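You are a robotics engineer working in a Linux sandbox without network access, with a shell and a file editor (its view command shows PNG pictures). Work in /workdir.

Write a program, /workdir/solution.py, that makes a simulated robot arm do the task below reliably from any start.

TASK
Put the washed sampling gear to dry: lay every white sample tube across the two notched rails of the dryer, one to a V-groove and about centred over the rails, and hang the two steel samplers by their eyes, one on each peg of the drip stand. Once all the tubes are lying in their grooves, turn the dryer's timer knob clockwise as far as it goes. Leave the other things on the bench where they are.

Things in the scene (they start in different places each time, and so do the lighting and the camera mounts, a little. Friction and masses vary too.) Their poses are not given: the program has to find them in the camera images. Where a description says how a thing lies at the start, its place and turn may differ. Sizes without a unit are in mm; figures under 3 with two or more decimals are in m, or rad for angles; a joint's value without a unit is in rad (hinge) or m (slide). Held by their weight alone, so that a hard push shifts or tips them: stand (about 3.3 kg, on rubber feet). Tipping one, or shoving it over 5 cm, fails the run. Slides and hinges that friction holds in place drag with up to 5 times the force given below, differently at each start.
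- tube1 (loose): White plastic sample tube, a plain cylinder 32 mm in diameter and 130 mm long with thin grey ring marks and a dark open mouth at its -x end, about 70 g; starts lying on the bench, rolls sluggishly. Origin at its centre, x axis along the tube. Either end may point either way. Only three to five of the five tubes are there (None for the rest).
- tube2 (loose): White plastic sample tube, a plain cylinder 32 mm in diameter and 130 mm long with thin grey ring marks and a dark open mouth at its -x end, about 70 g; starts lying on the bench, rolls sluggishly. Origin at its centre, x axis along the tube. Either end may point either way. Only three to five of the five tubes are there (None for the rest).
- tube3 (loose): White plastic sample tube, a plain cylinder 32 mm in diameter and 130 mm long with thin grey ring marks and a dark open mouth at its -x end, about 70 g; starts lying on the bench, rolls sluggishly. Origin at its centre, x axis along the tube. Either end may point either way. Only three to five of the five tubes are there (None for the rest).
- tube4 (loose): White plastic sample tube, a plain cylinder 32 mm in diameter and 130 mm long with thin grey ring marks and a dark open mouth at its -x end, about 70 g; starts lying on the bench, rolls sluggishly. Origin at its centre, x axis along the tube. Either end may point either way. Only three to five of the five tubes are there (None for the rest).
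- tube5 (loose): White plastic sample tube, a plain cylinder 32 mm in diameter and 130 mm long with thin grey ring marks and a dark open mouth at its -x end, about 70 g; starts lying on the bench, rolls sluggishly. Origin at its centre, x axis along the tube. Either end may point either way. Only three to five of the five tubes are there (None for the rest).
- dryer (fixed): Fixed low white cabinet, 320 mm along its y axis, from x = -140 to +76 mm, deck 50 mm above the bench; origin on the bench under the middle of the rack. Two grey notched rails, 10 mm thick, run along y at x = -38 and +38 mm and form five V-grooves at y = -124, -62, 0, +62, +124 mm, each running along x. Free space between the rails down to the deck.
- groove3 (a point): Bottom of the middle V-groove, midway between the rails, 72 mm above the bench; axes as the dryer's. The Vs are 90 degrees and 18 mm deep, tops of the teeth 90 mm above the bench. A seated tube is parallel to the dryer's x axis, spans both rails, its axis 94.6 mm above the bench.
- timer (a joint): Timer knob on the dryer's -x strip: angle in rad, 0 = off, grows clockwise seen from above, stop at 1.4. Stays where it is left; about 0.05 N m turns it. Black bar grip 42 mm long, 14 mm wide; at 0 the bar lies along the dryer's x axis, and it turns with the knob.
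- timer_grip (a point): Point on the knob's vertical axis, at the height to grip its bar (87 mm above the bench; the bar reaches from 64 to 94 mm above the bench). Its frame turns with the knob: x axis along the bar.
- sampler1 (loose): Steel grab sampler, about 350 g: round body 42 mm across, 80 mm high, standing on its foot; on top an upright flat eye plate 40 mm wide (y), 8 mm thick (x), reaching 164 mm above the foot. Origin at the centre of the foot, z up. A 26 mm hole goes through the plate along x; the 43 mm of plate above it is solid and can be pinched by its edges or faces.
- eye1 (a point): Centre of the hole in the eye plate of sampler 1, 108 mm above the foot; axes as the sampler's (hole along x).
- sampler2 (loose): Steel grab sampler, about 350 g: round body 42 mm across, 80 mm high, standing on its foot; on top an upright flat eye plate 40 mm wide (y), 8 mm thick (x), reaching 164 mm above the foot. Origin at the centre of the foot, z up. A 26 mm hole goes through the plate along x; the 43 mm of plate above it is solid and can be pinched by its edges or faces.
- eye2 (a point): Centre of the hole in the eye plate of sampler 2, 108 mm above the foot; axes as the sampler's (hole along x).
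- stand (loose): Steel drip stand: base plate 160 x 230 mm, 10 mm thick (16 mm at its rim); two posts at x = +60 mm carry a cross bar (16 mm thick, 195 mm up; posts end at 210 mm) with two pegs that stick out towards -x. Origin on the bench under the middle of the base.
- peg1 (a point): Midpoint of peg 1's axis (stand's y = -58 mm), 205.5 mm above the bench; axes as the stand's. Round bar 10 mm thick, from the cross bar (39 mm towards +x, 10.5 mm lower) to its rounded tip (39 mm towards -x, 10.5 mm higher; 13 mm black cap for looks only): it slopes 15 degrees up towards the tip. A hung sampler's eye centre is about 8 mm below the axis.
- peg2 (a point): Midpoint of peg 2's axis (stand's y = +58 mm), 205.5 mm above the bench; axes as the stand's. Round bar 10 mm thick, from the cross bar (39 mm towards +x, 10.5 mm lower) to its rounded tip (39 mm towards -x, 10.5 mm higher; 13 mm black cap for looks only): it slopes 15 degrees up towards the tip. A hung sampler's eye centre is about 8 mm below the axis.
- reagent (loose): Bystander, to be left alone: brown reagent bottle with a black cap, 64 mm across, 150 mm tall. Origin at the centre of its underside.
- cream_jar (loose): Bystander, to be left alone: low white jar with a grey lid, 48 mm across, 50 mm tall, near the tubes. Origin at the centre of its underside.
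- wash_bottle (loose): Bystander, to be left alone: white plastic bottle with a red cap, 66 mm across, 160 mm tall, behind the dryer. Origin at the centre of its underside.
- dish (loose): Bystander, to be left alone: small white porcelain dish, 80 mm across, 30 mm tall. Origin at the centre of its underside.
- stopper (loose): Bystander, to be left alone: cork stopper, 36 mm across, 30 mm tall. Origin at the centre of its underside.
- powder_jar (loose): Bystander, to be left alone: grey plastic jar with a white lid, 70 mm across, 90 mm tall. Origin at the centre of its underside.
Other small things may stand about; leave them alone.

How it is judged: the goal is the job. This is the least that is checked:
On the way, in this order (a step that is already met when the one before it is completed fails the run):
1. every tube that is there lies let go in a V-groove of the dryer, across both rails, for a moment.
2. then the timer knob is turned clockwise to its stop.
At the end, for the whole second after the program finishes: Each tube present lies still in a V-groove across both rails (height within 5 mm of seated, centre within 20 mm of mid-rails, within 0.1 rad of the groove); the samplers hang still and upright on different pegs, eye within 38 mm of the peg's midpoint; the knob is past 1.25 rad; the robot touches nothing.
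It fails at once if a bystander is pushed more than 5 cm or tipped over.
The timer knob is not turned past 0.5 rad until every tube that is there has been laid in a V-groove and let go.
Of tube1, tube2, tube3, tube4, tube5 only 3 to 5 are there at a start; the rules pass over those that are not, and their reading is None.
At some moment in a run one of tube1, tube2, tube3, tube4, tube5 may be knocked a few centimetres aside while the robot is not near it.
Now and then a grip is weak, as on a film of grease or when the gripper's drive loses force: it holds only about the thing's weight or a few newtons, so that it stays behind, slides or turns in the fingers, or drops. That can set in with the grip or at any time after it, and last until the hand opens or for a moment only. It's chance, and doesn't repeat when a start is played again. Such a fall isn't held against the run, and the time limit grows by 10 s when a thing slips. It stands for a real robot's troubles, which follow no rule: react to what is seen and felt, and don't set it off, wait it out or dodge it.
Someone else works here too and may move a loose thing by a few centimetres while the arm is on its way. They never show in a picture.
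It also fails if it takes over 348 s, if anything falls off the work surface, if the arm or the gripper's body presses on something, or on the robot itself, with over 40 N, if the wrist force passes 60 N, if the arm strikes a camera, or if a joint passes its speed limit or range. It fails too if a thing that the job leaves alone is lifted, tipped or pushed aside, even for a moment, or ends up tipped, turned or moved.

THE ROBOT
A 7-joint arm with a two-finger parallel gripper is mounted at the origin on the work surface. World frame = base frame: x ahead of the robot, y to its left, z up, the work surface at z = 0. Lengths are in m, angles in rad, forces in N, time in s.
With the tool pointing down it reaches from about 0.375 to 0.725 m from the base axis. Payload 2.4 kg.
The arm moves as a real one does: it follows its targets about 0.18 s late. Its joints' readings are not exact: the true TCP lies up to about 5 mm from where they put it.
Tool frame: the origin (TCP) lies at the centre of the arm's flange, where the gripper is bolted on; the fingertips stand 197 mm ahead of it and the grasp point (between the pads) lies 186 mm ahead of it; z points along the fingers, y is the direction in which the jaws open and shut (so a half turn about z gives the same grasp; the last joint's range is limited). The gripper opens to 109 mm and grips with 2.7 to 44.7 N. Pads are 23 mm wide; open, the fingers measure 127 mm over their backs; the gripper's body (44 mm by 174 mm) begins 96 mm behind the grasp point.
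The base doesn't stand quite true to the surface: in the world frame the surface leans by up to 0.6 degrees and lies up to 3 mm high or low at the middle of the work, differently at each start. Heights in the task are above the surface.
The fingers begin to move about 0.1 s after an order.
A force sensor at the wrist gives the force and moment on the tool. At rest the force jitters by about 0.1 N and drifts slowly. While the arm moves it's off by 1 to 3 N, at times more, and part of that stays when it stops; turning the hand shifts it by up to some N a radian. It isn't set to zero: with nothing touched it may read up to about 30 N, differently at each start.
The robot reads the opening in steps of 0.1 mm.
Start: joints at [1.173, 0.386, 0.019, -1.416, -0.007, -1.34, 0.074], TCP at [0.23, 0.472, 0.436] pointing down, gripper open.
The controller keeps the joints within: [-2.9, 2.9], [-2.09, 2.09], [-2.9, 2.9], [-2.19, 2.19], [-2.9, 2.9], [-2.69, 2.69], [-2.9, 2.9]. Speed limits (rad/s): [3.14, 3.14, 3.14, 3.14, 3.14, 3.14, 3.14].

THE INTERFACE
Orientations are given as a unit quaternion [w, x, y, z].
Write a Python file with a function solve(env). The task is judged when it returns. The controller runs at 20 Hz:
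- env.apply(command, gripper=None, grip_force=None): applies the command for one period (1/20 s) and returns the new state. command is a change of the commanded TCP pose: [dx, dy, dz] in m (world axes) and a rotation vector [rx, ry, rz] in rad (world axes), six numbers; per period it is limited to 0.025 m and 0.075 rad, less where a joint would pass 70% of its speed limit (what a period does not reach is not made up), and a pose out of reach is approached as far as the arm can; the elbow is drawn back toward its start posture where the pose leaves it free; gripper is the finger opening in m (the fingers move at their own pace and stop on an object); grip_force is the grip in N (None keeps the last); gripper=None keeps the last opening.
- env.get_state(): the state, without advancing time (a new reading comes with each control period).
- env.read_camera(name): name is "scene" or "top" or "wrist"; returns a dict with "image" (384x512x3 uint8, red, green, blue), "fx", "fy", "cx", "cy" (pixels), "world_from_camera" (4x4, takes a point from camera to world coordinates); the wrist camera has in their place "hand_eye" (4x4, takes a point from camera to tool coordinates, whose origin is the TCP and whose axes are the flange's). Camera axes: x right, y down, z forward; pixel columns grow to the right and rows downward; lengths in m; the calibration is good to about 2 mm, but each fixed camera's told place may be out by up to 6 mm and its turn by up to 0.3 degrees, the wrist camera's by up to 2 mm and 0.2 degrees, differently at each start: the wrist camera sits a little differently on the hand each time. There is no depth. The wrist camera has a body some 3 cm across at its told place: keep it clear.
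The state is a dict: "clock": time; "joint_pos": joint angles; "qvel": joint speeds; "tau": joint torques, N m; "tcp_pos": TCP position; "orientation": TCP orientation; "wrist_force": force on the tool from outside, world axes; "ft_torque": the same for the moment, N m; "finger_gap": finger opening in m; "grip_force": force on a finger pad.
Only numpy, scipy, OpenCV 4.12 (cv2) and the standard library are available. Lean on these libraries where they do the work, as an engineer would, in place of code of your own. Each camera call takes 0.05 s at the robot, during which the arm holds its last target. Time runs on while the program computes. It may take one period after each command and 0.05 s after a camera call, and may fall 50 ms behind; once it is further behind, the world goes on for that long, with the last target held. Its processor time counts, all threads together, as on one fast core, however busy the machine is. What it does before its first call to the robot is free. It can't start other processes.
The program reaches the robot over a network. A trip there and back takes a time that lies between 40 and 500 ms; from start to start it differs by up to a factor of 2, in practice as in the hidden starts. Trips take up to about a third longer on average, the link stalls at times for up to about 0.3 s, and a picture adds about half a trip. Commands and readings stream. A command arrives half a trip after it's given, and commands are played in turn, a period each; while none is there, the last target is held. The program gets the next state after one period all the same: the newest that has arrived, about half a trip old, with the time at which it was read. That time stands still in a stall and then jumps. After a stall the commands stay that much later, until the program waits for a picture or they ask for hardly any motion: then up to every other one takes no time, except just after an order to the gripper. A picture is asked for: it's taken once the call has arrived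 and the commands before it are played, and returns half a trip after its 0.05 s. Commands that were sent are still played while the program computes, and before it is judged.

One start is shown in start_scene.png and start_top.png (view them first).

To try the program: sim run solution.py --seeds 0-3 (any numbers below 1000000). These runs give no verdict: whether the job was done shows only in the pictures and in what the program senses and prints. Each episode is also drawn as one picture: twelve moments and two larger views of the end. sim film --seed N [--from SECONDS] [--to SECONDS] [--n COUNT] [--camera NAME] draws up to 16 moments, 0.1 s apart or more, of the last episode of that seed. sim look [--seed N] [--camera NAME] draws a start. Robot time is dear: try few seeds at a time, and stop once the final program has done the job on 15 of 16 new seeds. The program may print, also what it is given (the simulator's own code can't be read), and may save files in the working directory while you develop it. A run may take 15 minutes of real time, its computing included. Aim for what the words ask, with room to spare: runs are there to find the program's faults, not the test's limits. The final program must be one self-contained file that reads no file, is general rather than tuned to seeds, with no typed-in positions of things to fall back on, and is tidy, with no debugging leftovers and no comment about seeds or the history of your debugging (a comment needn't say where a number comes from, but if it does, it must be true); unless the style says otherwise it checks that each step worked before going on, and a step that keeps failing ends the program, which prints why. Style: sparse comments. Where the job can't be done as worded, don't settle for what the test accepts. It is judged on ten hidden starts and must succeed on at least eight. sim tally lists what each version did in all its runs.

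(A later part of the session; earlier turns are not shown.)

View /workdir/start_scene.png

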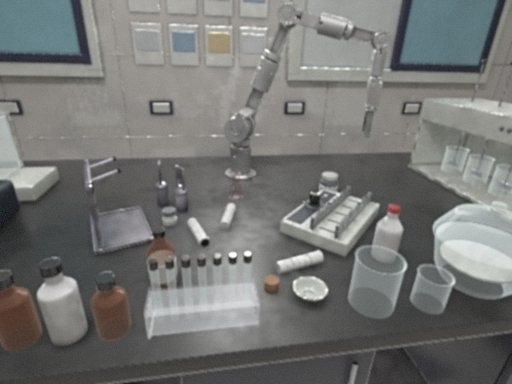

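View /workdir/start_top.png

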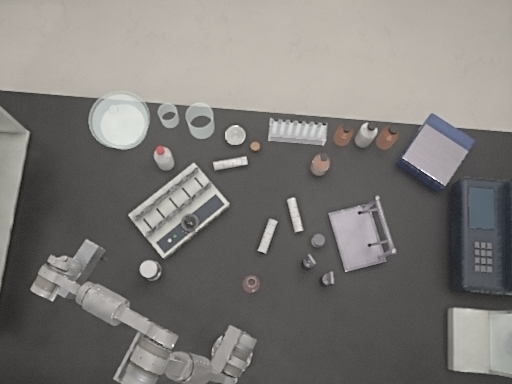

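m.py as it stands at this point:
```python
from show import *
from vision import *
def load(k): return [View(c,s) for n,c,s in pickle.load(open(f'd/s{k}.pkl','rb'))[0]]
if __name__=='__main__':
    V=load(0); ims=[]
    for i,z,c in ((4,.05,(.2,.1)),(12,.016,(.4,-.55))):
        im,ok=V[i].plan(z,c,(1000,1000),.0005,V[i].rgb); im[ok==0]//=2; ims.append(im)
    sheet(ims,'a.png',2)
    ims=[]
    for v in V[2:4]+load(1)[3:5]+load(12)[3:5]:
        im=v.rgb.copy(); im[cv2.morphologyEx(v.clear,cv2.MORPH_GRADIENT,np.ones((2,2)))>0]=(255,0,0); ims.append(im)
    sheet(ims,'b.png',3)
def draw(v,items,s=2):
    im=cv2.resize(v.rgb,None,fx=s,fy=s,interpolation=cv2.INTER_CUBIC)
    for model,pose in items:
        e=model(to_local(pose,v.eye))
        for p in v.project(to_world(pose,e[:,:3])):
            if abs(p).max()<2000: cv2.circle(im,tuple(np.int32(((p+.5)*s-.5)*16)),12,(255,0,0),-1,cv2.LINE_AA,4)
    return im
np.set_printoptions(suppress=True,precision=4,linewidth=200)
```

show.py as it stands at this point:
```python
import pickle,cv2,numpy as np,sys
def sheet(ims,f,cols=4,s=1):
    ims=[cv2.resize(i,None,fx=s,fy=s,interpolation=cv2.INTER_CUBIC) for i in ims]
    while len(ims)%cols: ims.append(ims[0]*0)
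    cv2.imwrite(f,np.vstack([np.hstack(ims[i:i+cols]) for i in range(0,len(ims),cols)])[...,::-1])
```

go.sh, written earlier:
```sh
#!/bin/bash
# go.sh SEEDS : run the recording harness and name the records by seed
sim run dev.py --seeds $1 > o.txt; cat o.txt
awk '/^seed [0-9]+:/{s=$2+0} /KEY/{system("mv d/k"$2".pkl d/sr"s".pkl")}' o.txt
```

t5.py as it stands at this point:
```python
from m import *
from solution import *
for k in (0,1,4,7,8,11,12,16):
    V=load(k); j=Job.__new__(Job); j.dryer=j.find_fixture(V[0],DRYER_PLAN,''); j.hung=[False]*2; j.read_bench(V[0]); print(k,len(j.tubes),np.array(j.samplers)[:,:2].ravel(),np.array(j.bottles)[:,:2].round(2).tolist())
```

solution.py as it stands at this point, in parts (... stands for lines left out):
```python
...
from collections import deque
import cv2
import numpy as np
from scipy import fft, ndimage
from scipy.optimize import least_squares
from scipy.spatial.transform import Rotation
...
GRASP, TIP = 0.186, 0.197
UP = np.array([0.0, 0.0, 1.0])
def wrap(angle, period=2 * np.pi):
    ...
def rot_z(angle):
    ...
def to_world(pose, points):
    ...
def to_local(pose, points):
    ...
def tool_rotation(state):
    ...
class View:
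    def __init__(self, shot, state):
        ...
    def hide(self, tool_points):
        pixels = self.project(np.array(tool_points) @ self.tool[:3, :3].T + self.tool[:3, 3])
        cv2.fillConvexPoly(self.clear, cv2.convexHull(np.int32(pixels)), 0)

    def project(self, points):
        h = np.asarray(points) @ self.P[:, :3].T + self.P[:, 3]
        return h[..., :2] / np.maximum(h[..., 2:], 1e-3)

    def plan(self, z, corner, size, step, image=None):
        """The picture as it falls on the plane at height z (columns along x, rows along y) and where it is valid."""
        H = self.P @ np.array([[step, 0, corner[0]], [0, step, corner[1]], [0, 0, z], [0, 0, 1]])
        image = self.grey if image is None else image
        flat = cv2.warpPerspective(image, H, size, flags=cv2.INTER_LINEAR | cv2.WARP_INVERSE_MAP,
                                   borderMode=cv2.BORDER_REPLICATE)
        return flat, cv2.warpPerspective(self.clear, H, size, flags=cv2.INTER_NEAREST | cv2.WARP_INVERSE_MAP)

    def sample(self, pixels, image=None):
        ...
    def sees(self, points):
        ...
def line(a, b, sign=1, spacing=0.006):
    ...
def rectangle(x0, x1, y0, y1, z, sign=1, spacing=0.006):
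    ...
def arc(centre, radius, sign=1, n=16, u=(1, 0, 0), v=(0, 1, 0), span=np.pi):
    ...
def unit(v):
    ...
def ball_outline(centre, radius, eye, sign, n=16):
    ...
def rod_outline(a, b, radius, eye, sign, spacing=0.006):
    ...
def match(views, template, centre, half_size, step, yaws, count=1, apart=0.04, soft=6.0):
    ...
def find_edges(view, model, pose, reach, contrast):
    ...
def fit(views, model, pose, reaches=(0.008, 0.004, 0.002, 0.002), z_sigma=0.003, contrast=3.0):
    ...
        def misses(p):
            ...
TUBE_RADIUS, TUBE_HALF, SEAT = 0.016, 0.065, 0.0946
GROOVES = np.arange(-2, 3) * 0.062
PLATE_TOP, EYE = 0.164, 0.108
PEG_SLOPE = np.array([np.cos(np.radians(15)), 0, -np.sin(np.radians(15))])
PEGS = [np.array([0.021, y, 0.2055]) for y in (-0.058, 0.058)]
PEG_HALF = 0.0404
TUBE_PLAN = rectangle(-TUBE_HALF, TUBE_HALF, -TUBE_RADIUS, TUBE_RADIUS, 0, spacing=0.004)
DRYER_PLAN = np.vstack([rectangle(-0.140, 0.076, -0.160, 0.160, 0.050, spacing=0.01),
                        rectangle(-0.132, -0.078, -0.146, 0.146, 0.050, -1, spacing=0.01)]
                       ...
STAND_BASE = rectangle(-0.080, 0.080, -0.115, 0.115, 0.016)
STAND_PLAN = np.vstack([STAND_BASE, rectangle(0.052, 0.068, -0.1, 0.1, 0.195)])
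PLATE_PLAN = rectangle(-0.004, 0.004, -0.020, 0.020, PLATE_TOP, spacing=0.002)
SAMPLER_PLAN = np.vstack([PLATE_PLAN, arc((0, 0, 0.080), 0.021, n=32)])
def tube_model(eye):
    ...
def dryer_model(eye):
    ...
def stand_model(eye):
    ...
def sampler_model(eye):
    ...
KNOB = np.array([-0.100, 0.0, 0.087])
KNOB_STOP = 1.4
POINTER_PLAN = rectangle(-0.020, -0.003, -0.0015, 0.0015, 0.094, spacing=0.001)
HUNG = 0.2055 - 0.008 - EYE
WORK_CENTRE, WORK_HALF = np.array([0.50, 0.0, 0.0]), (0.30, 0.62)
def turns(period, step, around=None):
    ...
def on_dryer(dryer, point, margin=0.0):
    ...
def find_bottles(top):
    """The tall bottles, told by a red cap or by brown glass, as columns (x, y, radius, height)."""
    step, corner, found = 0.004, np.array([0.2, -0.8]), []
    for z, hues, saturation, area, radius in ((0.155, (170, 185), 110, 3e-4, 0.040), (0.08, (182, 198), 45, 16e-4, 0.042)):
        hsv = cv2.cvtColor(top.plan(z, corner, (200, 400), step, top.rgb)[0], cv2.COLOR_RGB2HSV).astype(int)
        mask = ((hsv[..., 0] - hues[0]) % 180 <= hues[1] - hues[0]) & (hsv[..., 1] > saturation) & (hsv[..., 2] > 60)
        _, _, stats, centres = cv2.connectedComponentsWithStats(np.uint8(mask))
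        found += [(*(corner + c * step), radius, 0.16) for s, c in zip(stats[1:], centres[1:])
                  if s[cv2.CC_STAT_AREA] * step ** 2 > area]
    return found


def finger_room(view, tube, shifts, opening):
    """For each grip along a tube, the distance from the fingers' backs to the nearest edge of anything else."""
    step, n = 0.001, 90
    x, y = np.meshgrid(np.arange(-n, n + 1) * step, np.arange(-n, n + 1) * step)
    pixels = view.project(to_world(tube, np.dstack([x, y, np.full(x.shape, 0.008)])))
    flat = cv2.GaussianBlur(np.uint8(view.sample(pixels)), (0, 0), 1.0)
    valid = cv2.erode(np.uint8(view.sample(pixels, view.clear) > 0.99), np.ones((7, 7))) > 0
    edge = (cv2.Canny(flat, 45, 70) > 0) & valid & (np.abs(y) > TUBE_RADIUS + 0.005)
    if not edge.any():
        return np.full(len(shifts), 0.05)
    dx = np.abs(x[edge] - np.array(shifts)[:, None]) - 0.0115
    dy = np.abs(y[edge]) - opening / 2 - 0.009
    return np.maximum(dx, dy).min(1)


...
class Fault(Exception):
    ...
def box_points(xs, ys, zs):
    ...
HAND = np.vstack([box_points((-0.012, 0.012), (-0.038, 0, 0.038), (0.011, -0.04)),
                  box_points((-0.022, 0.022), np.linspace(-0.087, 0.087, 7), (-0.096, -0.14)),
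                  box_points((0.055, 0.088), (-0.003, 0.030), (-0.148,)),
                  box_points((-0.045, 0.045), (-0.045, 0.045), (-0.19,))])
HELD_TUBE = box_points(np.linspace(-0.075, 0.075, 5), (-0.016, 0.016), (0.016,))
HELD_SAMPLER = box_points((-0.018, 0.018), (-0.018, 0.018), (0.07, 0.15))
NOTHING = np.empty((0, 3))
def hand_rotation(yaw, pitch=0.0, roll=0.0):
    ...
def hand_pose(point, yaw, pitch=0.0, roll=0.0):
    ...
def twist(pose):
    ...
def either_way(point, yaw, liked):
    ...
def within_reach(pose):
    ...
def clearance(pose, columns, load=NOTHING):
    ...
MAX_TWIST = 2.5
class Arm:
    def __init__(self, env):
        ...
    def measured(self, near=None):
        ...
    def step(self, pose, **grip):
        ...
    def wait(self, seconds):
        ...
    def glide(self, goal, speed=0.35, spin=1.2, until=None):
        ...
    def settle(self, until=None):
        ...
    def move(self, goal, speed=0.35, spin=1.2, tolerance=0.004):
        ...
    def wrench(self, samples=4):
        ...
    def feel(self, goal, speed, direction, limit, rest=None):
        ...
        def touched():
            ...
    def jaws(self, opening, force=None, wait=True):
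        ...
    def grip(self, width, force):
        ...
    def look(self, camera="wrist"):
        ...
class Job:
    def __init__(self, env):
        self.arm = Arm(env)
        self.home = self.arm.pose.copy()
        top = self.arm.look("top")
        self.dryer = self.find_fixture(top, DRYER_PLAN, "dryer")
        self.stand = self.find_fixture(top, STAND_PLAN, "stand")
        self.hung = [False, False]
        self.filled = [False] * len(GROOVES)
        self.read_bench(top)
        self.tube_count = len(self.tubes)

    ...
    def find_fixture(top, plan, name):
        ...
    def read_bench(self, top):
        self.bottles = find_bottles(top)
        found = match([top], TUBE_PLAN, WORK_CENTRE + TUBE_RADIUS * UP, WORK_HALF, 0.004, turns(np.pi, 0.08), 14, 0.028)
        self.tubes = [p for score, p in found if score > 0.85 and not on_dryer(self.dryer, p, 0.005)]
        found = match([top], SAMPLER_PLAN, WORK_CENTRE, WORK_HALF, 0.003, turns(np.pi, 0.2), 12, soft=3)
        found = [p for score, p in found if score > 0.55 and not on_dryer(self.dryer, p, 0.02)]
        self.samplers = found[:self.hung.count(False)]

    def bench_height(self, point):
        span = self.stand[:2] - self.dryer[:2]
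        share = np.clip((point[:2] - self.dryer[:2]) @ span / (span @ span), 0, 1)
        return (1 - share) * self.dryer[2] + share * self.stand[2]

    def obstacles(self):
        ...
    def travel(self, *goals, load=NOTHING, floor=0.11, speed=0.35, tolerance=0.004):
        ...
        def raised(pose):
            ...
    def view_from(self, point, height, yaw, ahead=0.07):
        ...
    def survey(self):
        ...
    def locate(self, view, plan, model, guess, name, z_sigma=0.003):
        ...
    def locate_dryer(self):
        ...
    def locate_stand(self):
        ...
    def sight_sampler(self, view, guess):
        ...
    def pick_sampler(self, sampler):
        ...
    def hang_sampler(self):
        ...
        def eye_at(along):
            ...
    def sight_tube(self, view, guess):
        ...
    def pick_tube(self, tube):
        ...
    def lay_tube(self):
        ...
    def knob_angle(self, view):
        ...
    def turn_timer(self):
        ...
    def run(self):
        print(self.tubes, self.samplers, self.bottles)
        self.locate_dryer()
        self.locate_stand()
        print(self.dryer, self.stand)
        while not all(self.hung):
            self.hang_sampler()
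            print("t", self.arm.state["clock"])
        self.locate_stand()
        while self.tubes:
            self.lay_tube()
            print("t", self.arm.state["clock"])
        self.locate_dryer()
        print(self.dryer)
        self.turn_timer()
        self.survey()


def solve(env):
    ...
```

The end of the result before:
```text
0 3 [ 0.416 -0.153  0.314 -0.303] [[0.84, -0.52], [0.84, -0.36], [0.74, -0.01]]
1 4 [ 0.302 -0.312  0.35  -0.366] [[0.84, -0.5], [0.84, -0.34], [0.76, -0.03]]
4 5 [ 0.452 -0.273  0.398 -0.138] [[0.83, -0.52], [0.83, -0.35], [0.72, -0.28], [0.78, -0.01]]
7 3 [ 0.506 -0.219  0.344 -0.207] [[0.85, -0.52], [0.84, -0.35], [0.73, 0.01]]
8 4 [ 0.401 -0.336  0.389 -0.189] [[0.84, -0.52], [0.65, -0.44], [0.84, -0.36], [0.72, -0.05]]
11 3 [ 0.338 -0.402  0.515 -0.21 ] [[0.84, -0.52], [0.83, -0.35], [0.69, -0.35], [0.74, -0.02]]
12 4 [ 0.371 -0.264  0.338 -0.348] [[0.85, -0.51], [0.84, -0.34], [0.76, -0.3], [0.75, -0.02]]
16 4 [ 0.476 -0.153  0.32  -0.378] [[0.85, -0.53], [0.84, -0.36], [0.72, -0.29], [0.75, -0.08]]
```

```bash
cd /workdir; cat > t6.py <<'E'
from m import *
ims=[]
for k in (0,1,4,7,8,11,12,16):
    v=load(k)[0]; im=v.plan(.1,(.55,-.55),(110,250),.004,v.rgb)[0].transpose(1,0,2)[::-1,::-1].copy()
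    lab=cv2.cvtColor(im,cv2.COLOR_RGB2LAB).astype(int)-128
    a=np.uint8(np.clip(np.dstack([lab[...,1]*8,lab[...,2]*8,(lab[...,1]>5)*80]),0,255))
    ims+=[im,a]
    n,l,st,c=cv2.connectedComponentsWithStats(np.uint8(lab[...,1]>5))
    print(k,[(tuple(c[i].round().astype(int).tolist()),int(st[i,4]),lab[l==i][:,1:].mean(0).round().tolist()) for i in range(1,n) if st[i,4]>8])
sheet(ims,'a.png',4,2)
E
python3 t6.py
```

View /workdir/a.png

```text
0 [((241, 38), 270, [10.0, 11.0]), ((199, 39), 237, [9.0, 10.0]), ((35, 58), 109, [19.0, 8.0]), ((194, 59), 92, [7.0, 8.0]), ((115, 63), 33, [7.0, 15.0])]
1 [((195, 40), 209, [9.0, 10.0]), ((236, 38), 253, [9.0, 10.0]), ((41, 57), 107, [22.0, 11.0]), ((119, 58), 65, [7.0, 17.0]), ((178, 61), 90, [7.0, 8.0])]
4 [((240, 40), 298, [11.0, 11.0]), ((198, 41), 267, [11.0, 11.0]), ((115, 55), 50, [7.0, 14.0]), ((181, 67), 154, [8.0, 8.0]), ((25, 78), 110, [17.0, 7.0])]
7 [((240, 36), 300, [11.0, 12.0]), ((199, 37), 267, [10.0, 11.0]), ((186, 68), 135, [8.0, 8.0]), ((110, 66), 41, [7.0, 16.0]), ((17, 84), 116, [20.0, 9.0])]
8 [((241, 38), 293, [11.0, 13.0]), ((200, 38), 267, [11.0, 12.0]), ((125, 68), 17, [6.0, 18.0]), ((42, 75), 102, [19.0, 10.0]), ((219, 84), 137, [8.0, 10.0])]
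11 [((240, 39), 287, [11.0, 12.0]), ((199, 40), 264, [11.0, 12.0]), ((118, 63), 26, [6.0, 16.0]), ((52, 70), 100, [17.0, 8.0]), ((199, 76), 143, [8.0, 11.0])]
12 [((238, 37), 288, [10.0, 11.0]), ((196, 38), 245, [10.0, 11.0]), ((30, 53), 112, [18.0, 8.0]), ((186, 58), 120, [8.0, 10.0]), ((116, 60), 84, [8.0, 15.0])]
16 [((242, 37), 261, [10.0, 11.0]), ((201, 38), 259, [10.0, 10.0]), ((131, 61), 60, [7.0, 14.0]), ((32, 66), 118, [19.0, 9.0]), ((184, 70), 126, [8.0, 9.0])]
```

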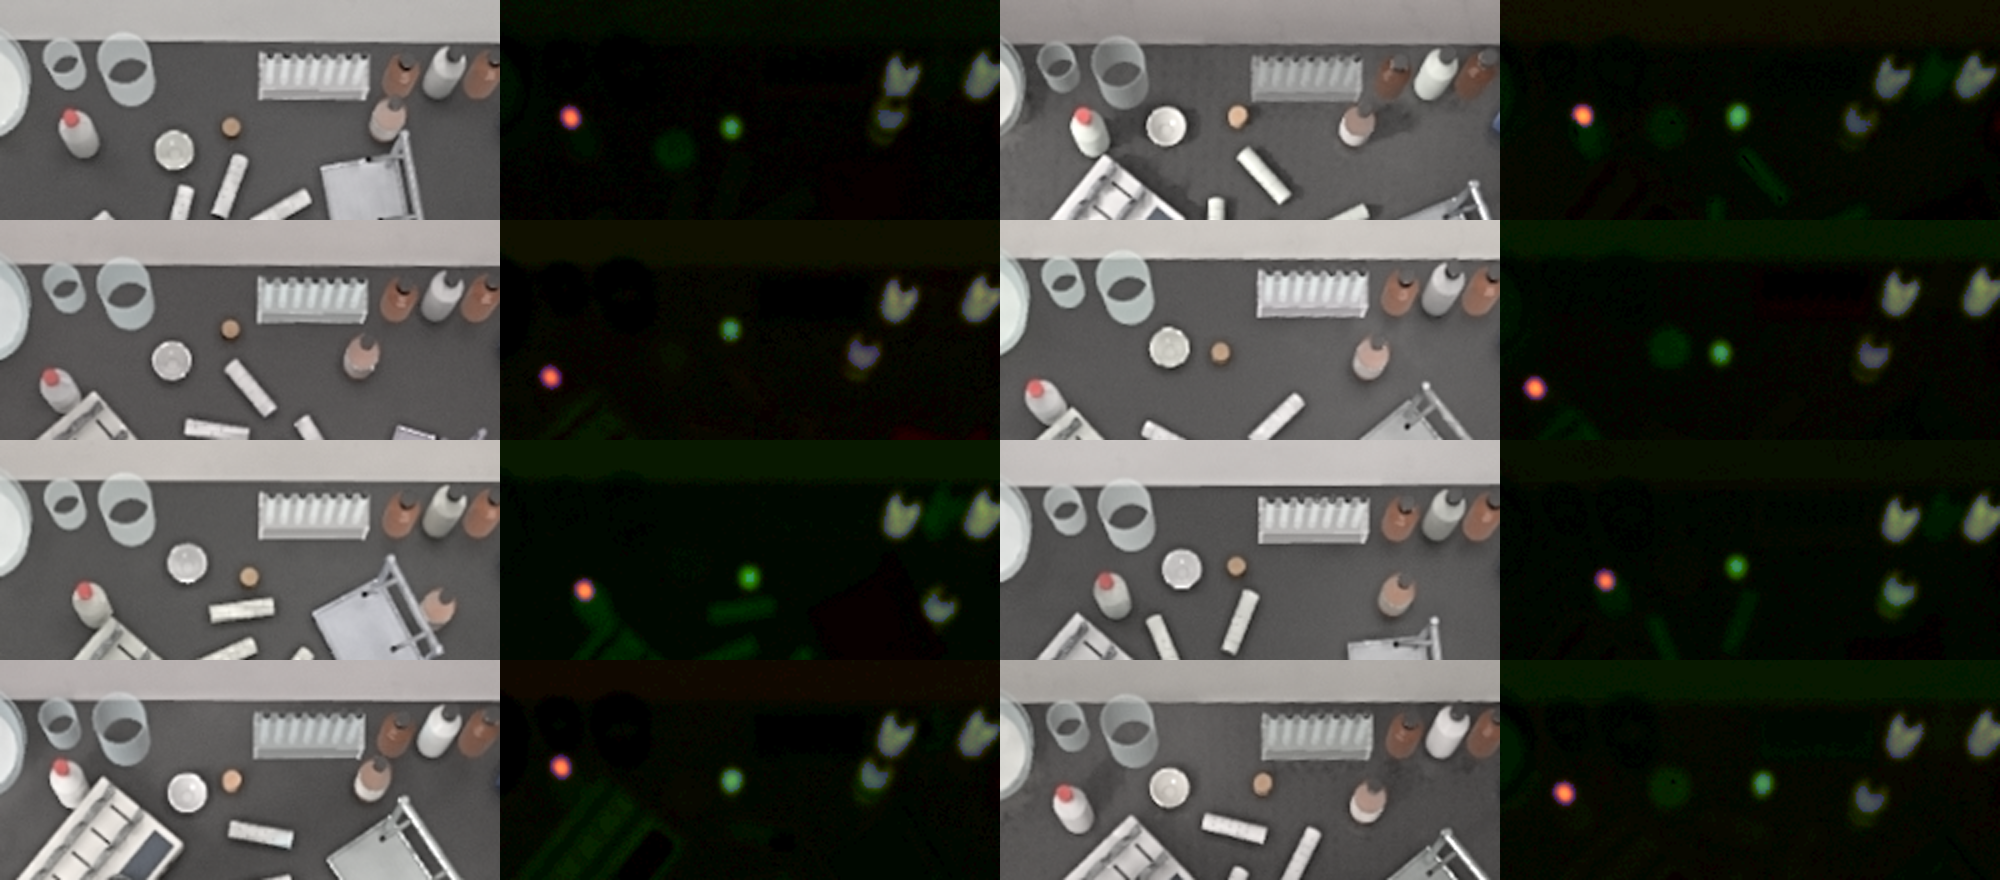

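```bash
cd /workdir; python3 - <<'E'
s=open('task.py').read()
a=s.index('    step, corner, found = 0.004'); b=s.index('def finger_room')
s=s[:a]+'''    lab = cv2.cvtColor(top.rgb, cv2.COLOR_RGB2LAB).astype(np.float32)
    lab -= np.median(lab, axis=(0, 1))
    count, labels, stats, centres = cv2.connectedComponentsWithStats(np.uint8(lab[..., 1] > 4.5))
    found = []
    for i in np.flatnonzero((stats[:, cv2.CC_STAT_AREA] > 40) & (stats[:, cv2.CC_STAT_AREA] < 1000)):
        _, red, yellow = lab[labels == i].mean(0)
        if yellow < 1.6 * red:
            found.append((*top.point(centres[i], 0.155 if red > 13 else 0.10)[:2], 0.042, 0.16))
    return found


'''+s[b:]
s=s.replace("count, labels, stats, centres","_, labels, stats, centres")
a=s.index('        found = match([top], SAMPLER_PLAN'); b=s.index('    def bench_height')
s=s[:a]+'''
    def find_samplers(self, top, views):
        """Takes likely places from the top picture and confirms them with the wrist camera."""
        self.samplers = []
        found = match([top], SAMPLER_PLAN, WORK_CENTRE, WORK_HALF, 0.002, turns(np.pi, 0.2), 14, soft=3)
        for _, guess in [f for f in found if not on_dryer(self.dryer, f[1], 0.02)][:6]:
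            guess[2] = self.stand[2]
            outline = to_world(guess, box_points((-0.035, 0.035), (-0.035, 0.035), (0.08, PLATE_TOP)))
            if not any(view.sees(outline).all() for view in views):
                views.append(self.view_from(guess, 0.30, np.arctan2(guess[1], guess[0]), 0.04))
            seeing = [view for view in views if view.sees(outline).all()] or views[-1:]
            score, pose = match(seeing, SAMPLER_PLAN, guess, 0.05, 0.002, turns(np.pi, 0.1), soft=3)[0]
            print("cand", round(_, 2), guess, score, len(seeing))
            if score > 0.58 and all(np.linalg.norm(pose[:2] - p[:2]) > 0.035 for p in self.samplers):
                self.samplers.append(pose)
            if len(self.samplers) == self.hung.count(False):
                break

'''+s[b:]
s=s.replace("        self.read_bench(top)\n","        self.samplers = []\n        self.read_bench(top)\n        self.top = top\n")
s=s.replace("        self.locate_stand()\n        print(self.dryer, self.stand)","        self.find_samplers(self.top, [self.locate_stand()])\n        print(self.dryer, self.stand)")
open('task.py','w').write(s)
s=open('vision.py').read()
s=s.replace("    def plan(self",'''    def point(self, pixel, z):
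        ray = np.linalg.solve(self.P[:, :3], np.r_[pixel, 1])
        return self.eye + ray * (z - self.eye[2]) / ray[2]

    def plan(self''')
open('vision.py','w').write(s)
E
cat vision.py task.py > solution.py; sed -i 's/np.array(j.samplers)\[:,:2\].ravel(),//' t5.py; python3 t5.py; ./go.sh 0
```

```text
0 3 [[0.83, -0.52], [0.83, -0.35], [0.73, 0.3], [0.75, -0.33], [0.24, -0.05]]
1 4 [[1.28, -0.13], [1.25, 0.21], [1.2, 0.73], [1.2, 0.69], [0.83, -0.5], [0.83, -0.33], [0.74, -0.26], [0.74, 0.27], [0.24, -0.02]]
4 5 [[0.83, -0.51], [0.82, -0.35], [0.72, -0.28], [0.66, 0.34], [0.24, -0.05]]
7 3 [[0.84, -0.35], [0.84, -0.52], [0.72, -0.3], [0.63, 0.37], [0.25, -0.05]]
8 4 [[0.84, -0.52], [0.83, -0.35], [0.67, 0.27], [0.65, -0.43], [0.25, -0.05]]
11 3 [[0.83, -0.52], [0.82, -0.35], [0.69, 0.23], [0.68, -0.35], [0.24, -0.05]]
12 4 [[0.84, -0.51], [0.83, -0.34], [0.75, 0.32], [0.75, -0.3], [0.25, -0.04]]
16 4 [[0.83, -0.36], [0.84, -0.53], [0.7, 0.31], [0.71, -0.29], [0.24, -0.05]]
seed 0: ran (72.61 s, 1.04 s of it while the program computed)
  peaks (forces smoothed over 0.04 s; joint_speed as a share of its limit): {'wrist_N': 5.54, 'joint_speed': 0.37}; upsets: ['tube2 knocked at 49.5 s']
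  printed:
    [array([0.572, 0.096, 0.016, 2.88 ]), array([ 0.64 , -0.012,  0.016,  2.8  ]), array([ 0.588, -0.12 ,  0.016,  2.08 ])] [] [(np.float64(0.8333087051594207), np.float64(-0.518673205249325), 0.042, 0.16), (np.float64(0.8302212204514334), np.float64(-0.351538246015788), 0.042, 0.16), (np.float64(0.7348045730527276), np.float64(0.2968583105139037), 0.042, 0.16), (np.float64(0.752581298480016), np.float64(-0.3323886198246575), 0.042, 0.16), (np.float64(0.24479792446130877), np.float64(-0.04913144142908653), 0.042, 0.16)]
    cand 0.89 [ 0.416  -0.152  -0.0011  0.    ] 0.8433281183242798 1
    cand 0.86 [ 0.314  -0.304  -0.0011  2.2   ] 0.9265597462654114 1
    [ 0.4158  0.3203 -0.0006  0.6973] [ 0.5821 -0.2983 -0.0011  4.9017]
    sampler 0.86 [ 0.4175 -0.148  -0.0011  0.    ]
    stand [ 0.5817 -0.2981 -0.001   4.8999]
    stand [ 0.581  -0.2927 -0.0002  4.8973] sampler [ 0.4169 -0.1489 -0.0011 -0.0799]
    touched True 0.007983380678184271
    t 39.7917
    sampler 0.84 [ 0.314  -0.3045 -0.0002  2.16  ]
    stand [ 0.5821 -0.2978 -0.0015  4.9017]
    stand [ 0.5812 -0.2935 -0.0012  4.9096] sampler [ 0.3142 -0.3032 -0.0002  2.213 ]
    touched True 0.0069882616255395325
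    t 63.9083
    tube [0.39, 0.34, 0.33]
    Stopped: the wrist camera does not find the tube
    KEY 80677
seed 0 drawn, picture: /workdir/pics/film_18_0.png
1 run
```

```bash
cd /workdir; python3 -c "
from show import *
p,l=pickle.load(open('d/sr0.pkl','rb'))
print([round(s['clock'],1) for n,c,s in p])
sheet([c['image'] for n,c,s in p[1:]],'a.png')
for c,k,s in l[::6]:
    if 12<s['clock']<41: print(round(s['clock'],2),s['tcp_pos'].round(4),s['wrist_force'].round(1),round(s['finger_gap'],4),round(s['grip_force'],1),np.abs(c).max().round(4),np.abs(s['qvel']).max().round(3))
"
```

View /workdir/a.png

View /workdir/pics/film_18_0.png

```text
[0.2, 4.7, 10.2, 14.6, 18.2, 21.8, 27.2, 30.6, 35.5, 39.8, 44.4, 47.9, 53.0, 54.6, 59.7, 63.9, 66.1, 71.2]
12.21 [ 0.3787 -0.1388  0.4863] [ 13.1   2.1 -19.5] 0.1089 0.0 0.0 0.037
12.5 [ 0.3782 -0.1382  0.4862] [ 13.4   2.5 -19.5] 0.1089 0.0 0.0 0.03
12.81 [ 0.3777 -0.138   0.4862] [ 13.5   2.9 -19.6] 0.1089 0.0 0.0 0.027
13.09 [ 0.3781 -0.1382  0.4858] [ 13.4   2.5 -19.6] 0.1089 0.0 0.0 0.023
13.39 [ 0.3784 -0.1383  0.4859] [ 13.5   2.2 -19.5] 0.1089 0.0 0.0 0.021
13.71 [ 0.3784 -0.1383  0.486 ] [ 13.3   2.2 -19.5] 0.1089 0.0 0.0 0.018
13.98 [ 0.3784 -0.1383  0.486 ] [ 13.3   2.3 -19.5] 0.1089 0.0 0.0 0.017
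14.29 [ 0.3784 -0.1383  0.486 ] [ 13.3   2.5 -19.7] 0.1089 0.0 0.0 0.016
14.82 [ 0.3784 -0.1383  0.486 ] [ 13.2   2.4 -19.5] 0.1084 0.0 0.0188 0.006
15.14 [ 0.3843 -0.1398  0.4738] [ 11.6   3.2 -18.9] 0.0668 0.0 0.0396 0.537
15.45 [ 0.4098 -0.1456  0.4111] [ 14.7   5.3 -19.3] 0.062 0.0 0.0 0.586
15.74 [ 0.4164 -0.1475  0.3915] [ 13.7   5.5 -19.5] 0.062 0.0 0.0 0.052
16.04 [ 0.4156 -0.1485  0.3902] [ 13.    5.2 -19.6] 0.062 0.0 0.0 0.022
16.35 [ 0.4157 -0.1481  0.3897] [ 12.9   5.6 -19.5] 0.062 0.0 0.0 0.018
16.64 [ 0.4156 -0.1479  0.3894] [ 12.9   5.7 -19.5] 0.062 0.0 0.0 0.015
16.95 [ 0.4158 -0.1479  0.3896] [ 13.1   5.3 -19.6] 0.062 0.0 0.0 0.014
17.25 [ 0.4159 -0.148   0.3898] [ 12.6   5.6 -19.6] 0.062 0.0 0.0 0.013
17.54 [ 0.416  -0.148   0.3899] [ 13.    5.3 -19.4] 0.062 0.0 0.0 0.012
17.85 [ 0.416  -0.148   0.3899] [ 12.8   5.4 -20. ] 0.062 0.0 0.0 0.01
18.38 [ 0.416  -0.148   0.3899] [ 12.8   5.5 -19.6] 0.062 0.0 0.0191 0.003
18.69 [ 0.4172 -0.1486  0.3833] [ 12.8   5.3 -19.6] 0.062 0.0 0.0 0.211
19.0 [ 0.4169 -0.1488  0.3707] [ 13.    4.1 -19.8] 0.062 0.0 0.0 0.026
19.3 [ 0.4169 -0.1489  0.37  ] [ 13.1   4.7 -19.6] 0.062 0.0 0.0 0.004
19.6 [ 0.4169 -0.1489  0.369 ] [ 13.6   5.  -19.6] 0.062 0.0 0.002 0.051
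19.88 [ 0.4169 -0.1489  0.3598] [ 12.6   4.6 -19.9] 0.062 0.0 0.002 0.104
20.18 [ 0.4169 -0.1489  0.3482] [ 13.1   4.6 -19.5] 0.062 0.0 0.002 0.108
20.5 [ 0.4168 -0.1489  0.3367] [ 13.2   4.6 -20. ] 0.062 0.0 0.0 0.057
20.77 [ 0.4168 -0.1489  0.3349] [ 13.2   4.7 -19.7] 0.062 0.0 0.0 0.004
21.1 [ 0.4168 -0.1489  0.3347] [ 13.2   4.9 -19.4] 0.057 0.0 0.0 0.003
21.4 [ 0.4167 -0.1491  0.3347] [ 13.3   4.8 -18.9] 0.0396 40.0 0.0 0.003
21.93 [ 0.4167 -0.1491  0.3347] [ 13.3   4.6 -17.4] 0.0396 40.0 0.0059 0.001
22.15 [ 0.4161 -0.1486  0.3363] [ 13.2   5.  -26.2] 0.0396 40.0 0.0088 0.288
22.52 [ 0.4167 -0.1484  0.3765] [ 13.1   5.1 -25.1] 0.0396 40.0 0.0081 0.277
22.83 [ 0.4174 -0.1478  0.4224] [ 14.    5.4 -24.5] 0.0396 40.0 0.013 0.455
23.13 [ 0.417  -0.1481  0.4547] [ 12.9   5.1 -23.3] 0.0396 40.0 0.0592 0.099
23.42 [ 0.4256 -0.1564  0.4591] [ 12.9   4.5 -23.7] 0.0396 40.0 0.0592 0.775
23.73 [ 0.4509 -0.1795  0.4593] [ 12.7   0.5 -23.5] 0.0396 40.0 0.0592 1.017
24.02 [ 0.4759 -0.2022  0.4592] [ 10.8  -0.9 -24.7] 0.0396 40.0 0.0237 1.045
24.32 [ 0.5006 -0.2247  0.4591] [  9.4  -4.5 -22.4] 0.0396 40.0 0.0 0.816
24.61 [ 0.5092 -0.2349  0.459 ] [  8.9  -4.8 -23.4] 0.0396 40.0 0.0 0.141
24.93 [ 0.5112 -0.2347  0.4578] [  8.2  -4.3 -24.1] 0.0396 40.0 0.0 0.076
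25.23 [ 0.5118 -0.2347  0.4573] [  8.4  -5.1 -24.1] 0.0396 40.0 0.0 0.068
25.52 [ 0.511  -0.235   0.4579] [  8.4  -4.7 -24.2] 0.0396 40.0 0.0 0.061
25.78 [ 0.5109 -0.2351  0.4579] [  8.5  -4.7 -23.9] 0.0396 40.0 0.0 0.055
26.12 [ 0.5109 -0.235   0.4579] [  8.2  -4.9 -23.9] 0.0396 40.0 0.0 0.049
26.43 [ 0.5109 -0.235   0.4579] [  8.3  -5.  -24.1] 0.0396 40.0 0.0 0.043
27.32 [ 0.5109 -0.235   0.4579] [  8.6  -4.7 -23.7] 0.0396 40.0 0.0047 0.001
27.63 [ 0.5125 -0.2483  0.4553] [  7.9  -4.5 -23.2] 0.0396 40.0 0.0 0.156
27.93 [ 0.515  -0.2697  0.4495] [  7.3  -6.3 -23.8] 0.0396 40.0 0.0 0.034
28.23 [ 0.518  -0.2656  0.449 ] [  8.6  -4.3 -24.1] 0.0396 40.0 0.0 0.028
28.42 [ 0.5175 -0.2672  0.4489] [  7.9  -4.7 -23.7] 0.0396 40.0 0.0 0.026
28.83 [ 0.5175 -0.2682  0.4484] [  8.4  -4.8 -24.2] 0.0396 40.0 0.0 0.009
29.12 [ 0.5171 -0.268   0.4488] [  8.5  -4.8 -23.8] 0.0396 40.0 0.0 0.021
29.43 [ 0.5169 -0.2679  0.449 ] [  8.3  -4.7 -24. ] 0.0396 40.0 0.0 0.019
29.72 [ 0.5169 -0.2679  0.4491] [  8.2  -5.  -24. ] 0.0396 40.0 0.0 0.017
30.02 [ 0.5169 -0.2679  0.4491] [  8.3  -4.6 -23.9] 0.0396 40.0 0.0 0.015
30.79 [ 0.5169 -0.2679  0.449 ] [  8.3  -4.6 -23.9] 0.0396 40.0 0.0 0.006
31.08 [ 0.5167 -0.2712  0.4475] [  8.2  -5.1 -24. ] 0.0396 40.0 0.0 0.017
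31.38 [ 0.5179 -0.2715  0.4466] [  8.4  -4.7 -24. ] 0.0396 40.0 0.0 0.01
31.68 [ 0.5181 -0.2718  0.4465] [  8.3  -4.8 -23.9] 0.0396 40.0 0.0 0.009
31.82 [ 0.5181 -0.2718  0.4464] [  8.5  -4.8 -23.8] 0.0396 40.0 0.0 0.009
32.29 [ 0.5183 -0.2719  0.4464] [  8.4  -4.9 -24. ] 0.0396 40.0 0.0012 0.007
32.59 [ 0.5184 -0.2721  0.4463] [  8.3  -5.  -23.8] 0.0396 40.0 0.0012 0.013
32.88 [ 0.5187 -0.2772  0.4452] [  8.4  -5.1 -23.9] 0.0396 40.0 0.0012 0.044
33.17 [ 0.5202 -0.284   0.4432] [  8.9  -4.6 -23.8] 0.0396 40.0 0.0012 0.043
33.48 [ 0.5217 -0.2915  0.4411] [  8.4  -4.2 -23.9] 0.0396 40.0 0.0012 0.043
33.79 [ 0.523  -0.2988  0.4391] [  8.6  -5.2 -23.5] 0.0396 40.0 0.0012 0.044
34.08 [ 0.5243 -0.3057  0.4373] [  8.5  -4.9 -23.5] 0.0396 40.0 0.0012 0.047
34.38 [ 0.5256 -0.3128  0.4353] [  8.2  -5.1 -23.7] 0.0396 40.0 0.0012 0.048
34.68 [ 0.5269 -0.3199  0.4334] [  8.3  -4.9 -23.5] 0.0396 40.0 0.0 0.049
34.99 [ 0.5282 -0.327   0.4314] [  8.4  -5.  -24.5] 0.0396 40.0 0.0 0.035
35.28 [ 0.5285 -0.3286  0.4311] [  8.   -4.6 -24.1] 0.0396 40.0 0.0 0.006
35.81 [ 0.5286 -0.3287  0.431 ] [  8.4  -4.8 -24. ] 0.0396 40.0 0.0004 0.003
36.12 [ 0.5289 -0.3289  0.4307] [  8.3  -5.1 -23.6] 0.0396 40.0 0.0004 0.025
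36.42 [ 0.5286 -0.3287  0.4275] [  7.9  -4.5 -24.1] 0.0396 40.0 0.0004 0.021
36.72 [ 0.5285 -0.3287  0.4249] [  8.   -4.9 -24. ] 0.0396 40.0 0.0004 0.022
37.0 [ 0.5285 -0.329   0.4234] [  8.5  -5.1 -19.7] 0.0396 40.0 0.0016 0.023
37.32 [ 0.5272 -0.3316  0.4225] [  9.1  -7.  -19.4] 0.0396 40.0 0.0 0.042
37.6 [ 0.5272 -0.3307  0.4227] [  9.3  -7.  -19.4] 0.0396 40.0 0.0 0.019
37.9 [ 0.5277 -0.3296  0.423 ] [  7.6  -7.4 -18. ] 0.0396 40.0 0.0 0.007
38.21 [ 0.5278 -0.3295  0.4231] [  8.2  -7.3 -18.7] 0.0399 17.7 0.0 0.006
38.51 [ 0.5309 -0.3242  0.4228] [  7.6  -4.8 -19.6] 0.0617 0.0 0.0021 0.018
38.81 [ 0.528  -0.3261  0.4254] [  8.4  -4.9 -19.7] 0.062 0.0 0.0043 0.1
39.1 [ 0.5236 -0.3026  0.4356] [  7.9  -4.3 -19.5] 0.062 0.0 0.0 0.149
39.41 [ 0.5212 -0.286   0.4425] [  8.4  -4.8 -19.6] 0.062 0.0 0.0 0.018
39.94 [ 0.5205 -0.2859  0.4426] [  8.4  -4.6 -19.7] 0.062 0.0 0.0021 0.001
40.24 [ 0.5199 -0.2858  0.447 ] [  7.7  -5.3 -19.9] 0.062 0.0 0.0021 0.226
40.54 [ 0.5205 -0.2854  0.4772] [  8.7  -5.  -19. ] 0.062 0.0 0.0185 0.102
40.83 [ 0.5007 -0.2869  0.4812] [  8.6  -4.5 -19.2] 0.062 0.0 0.037 0.608
```

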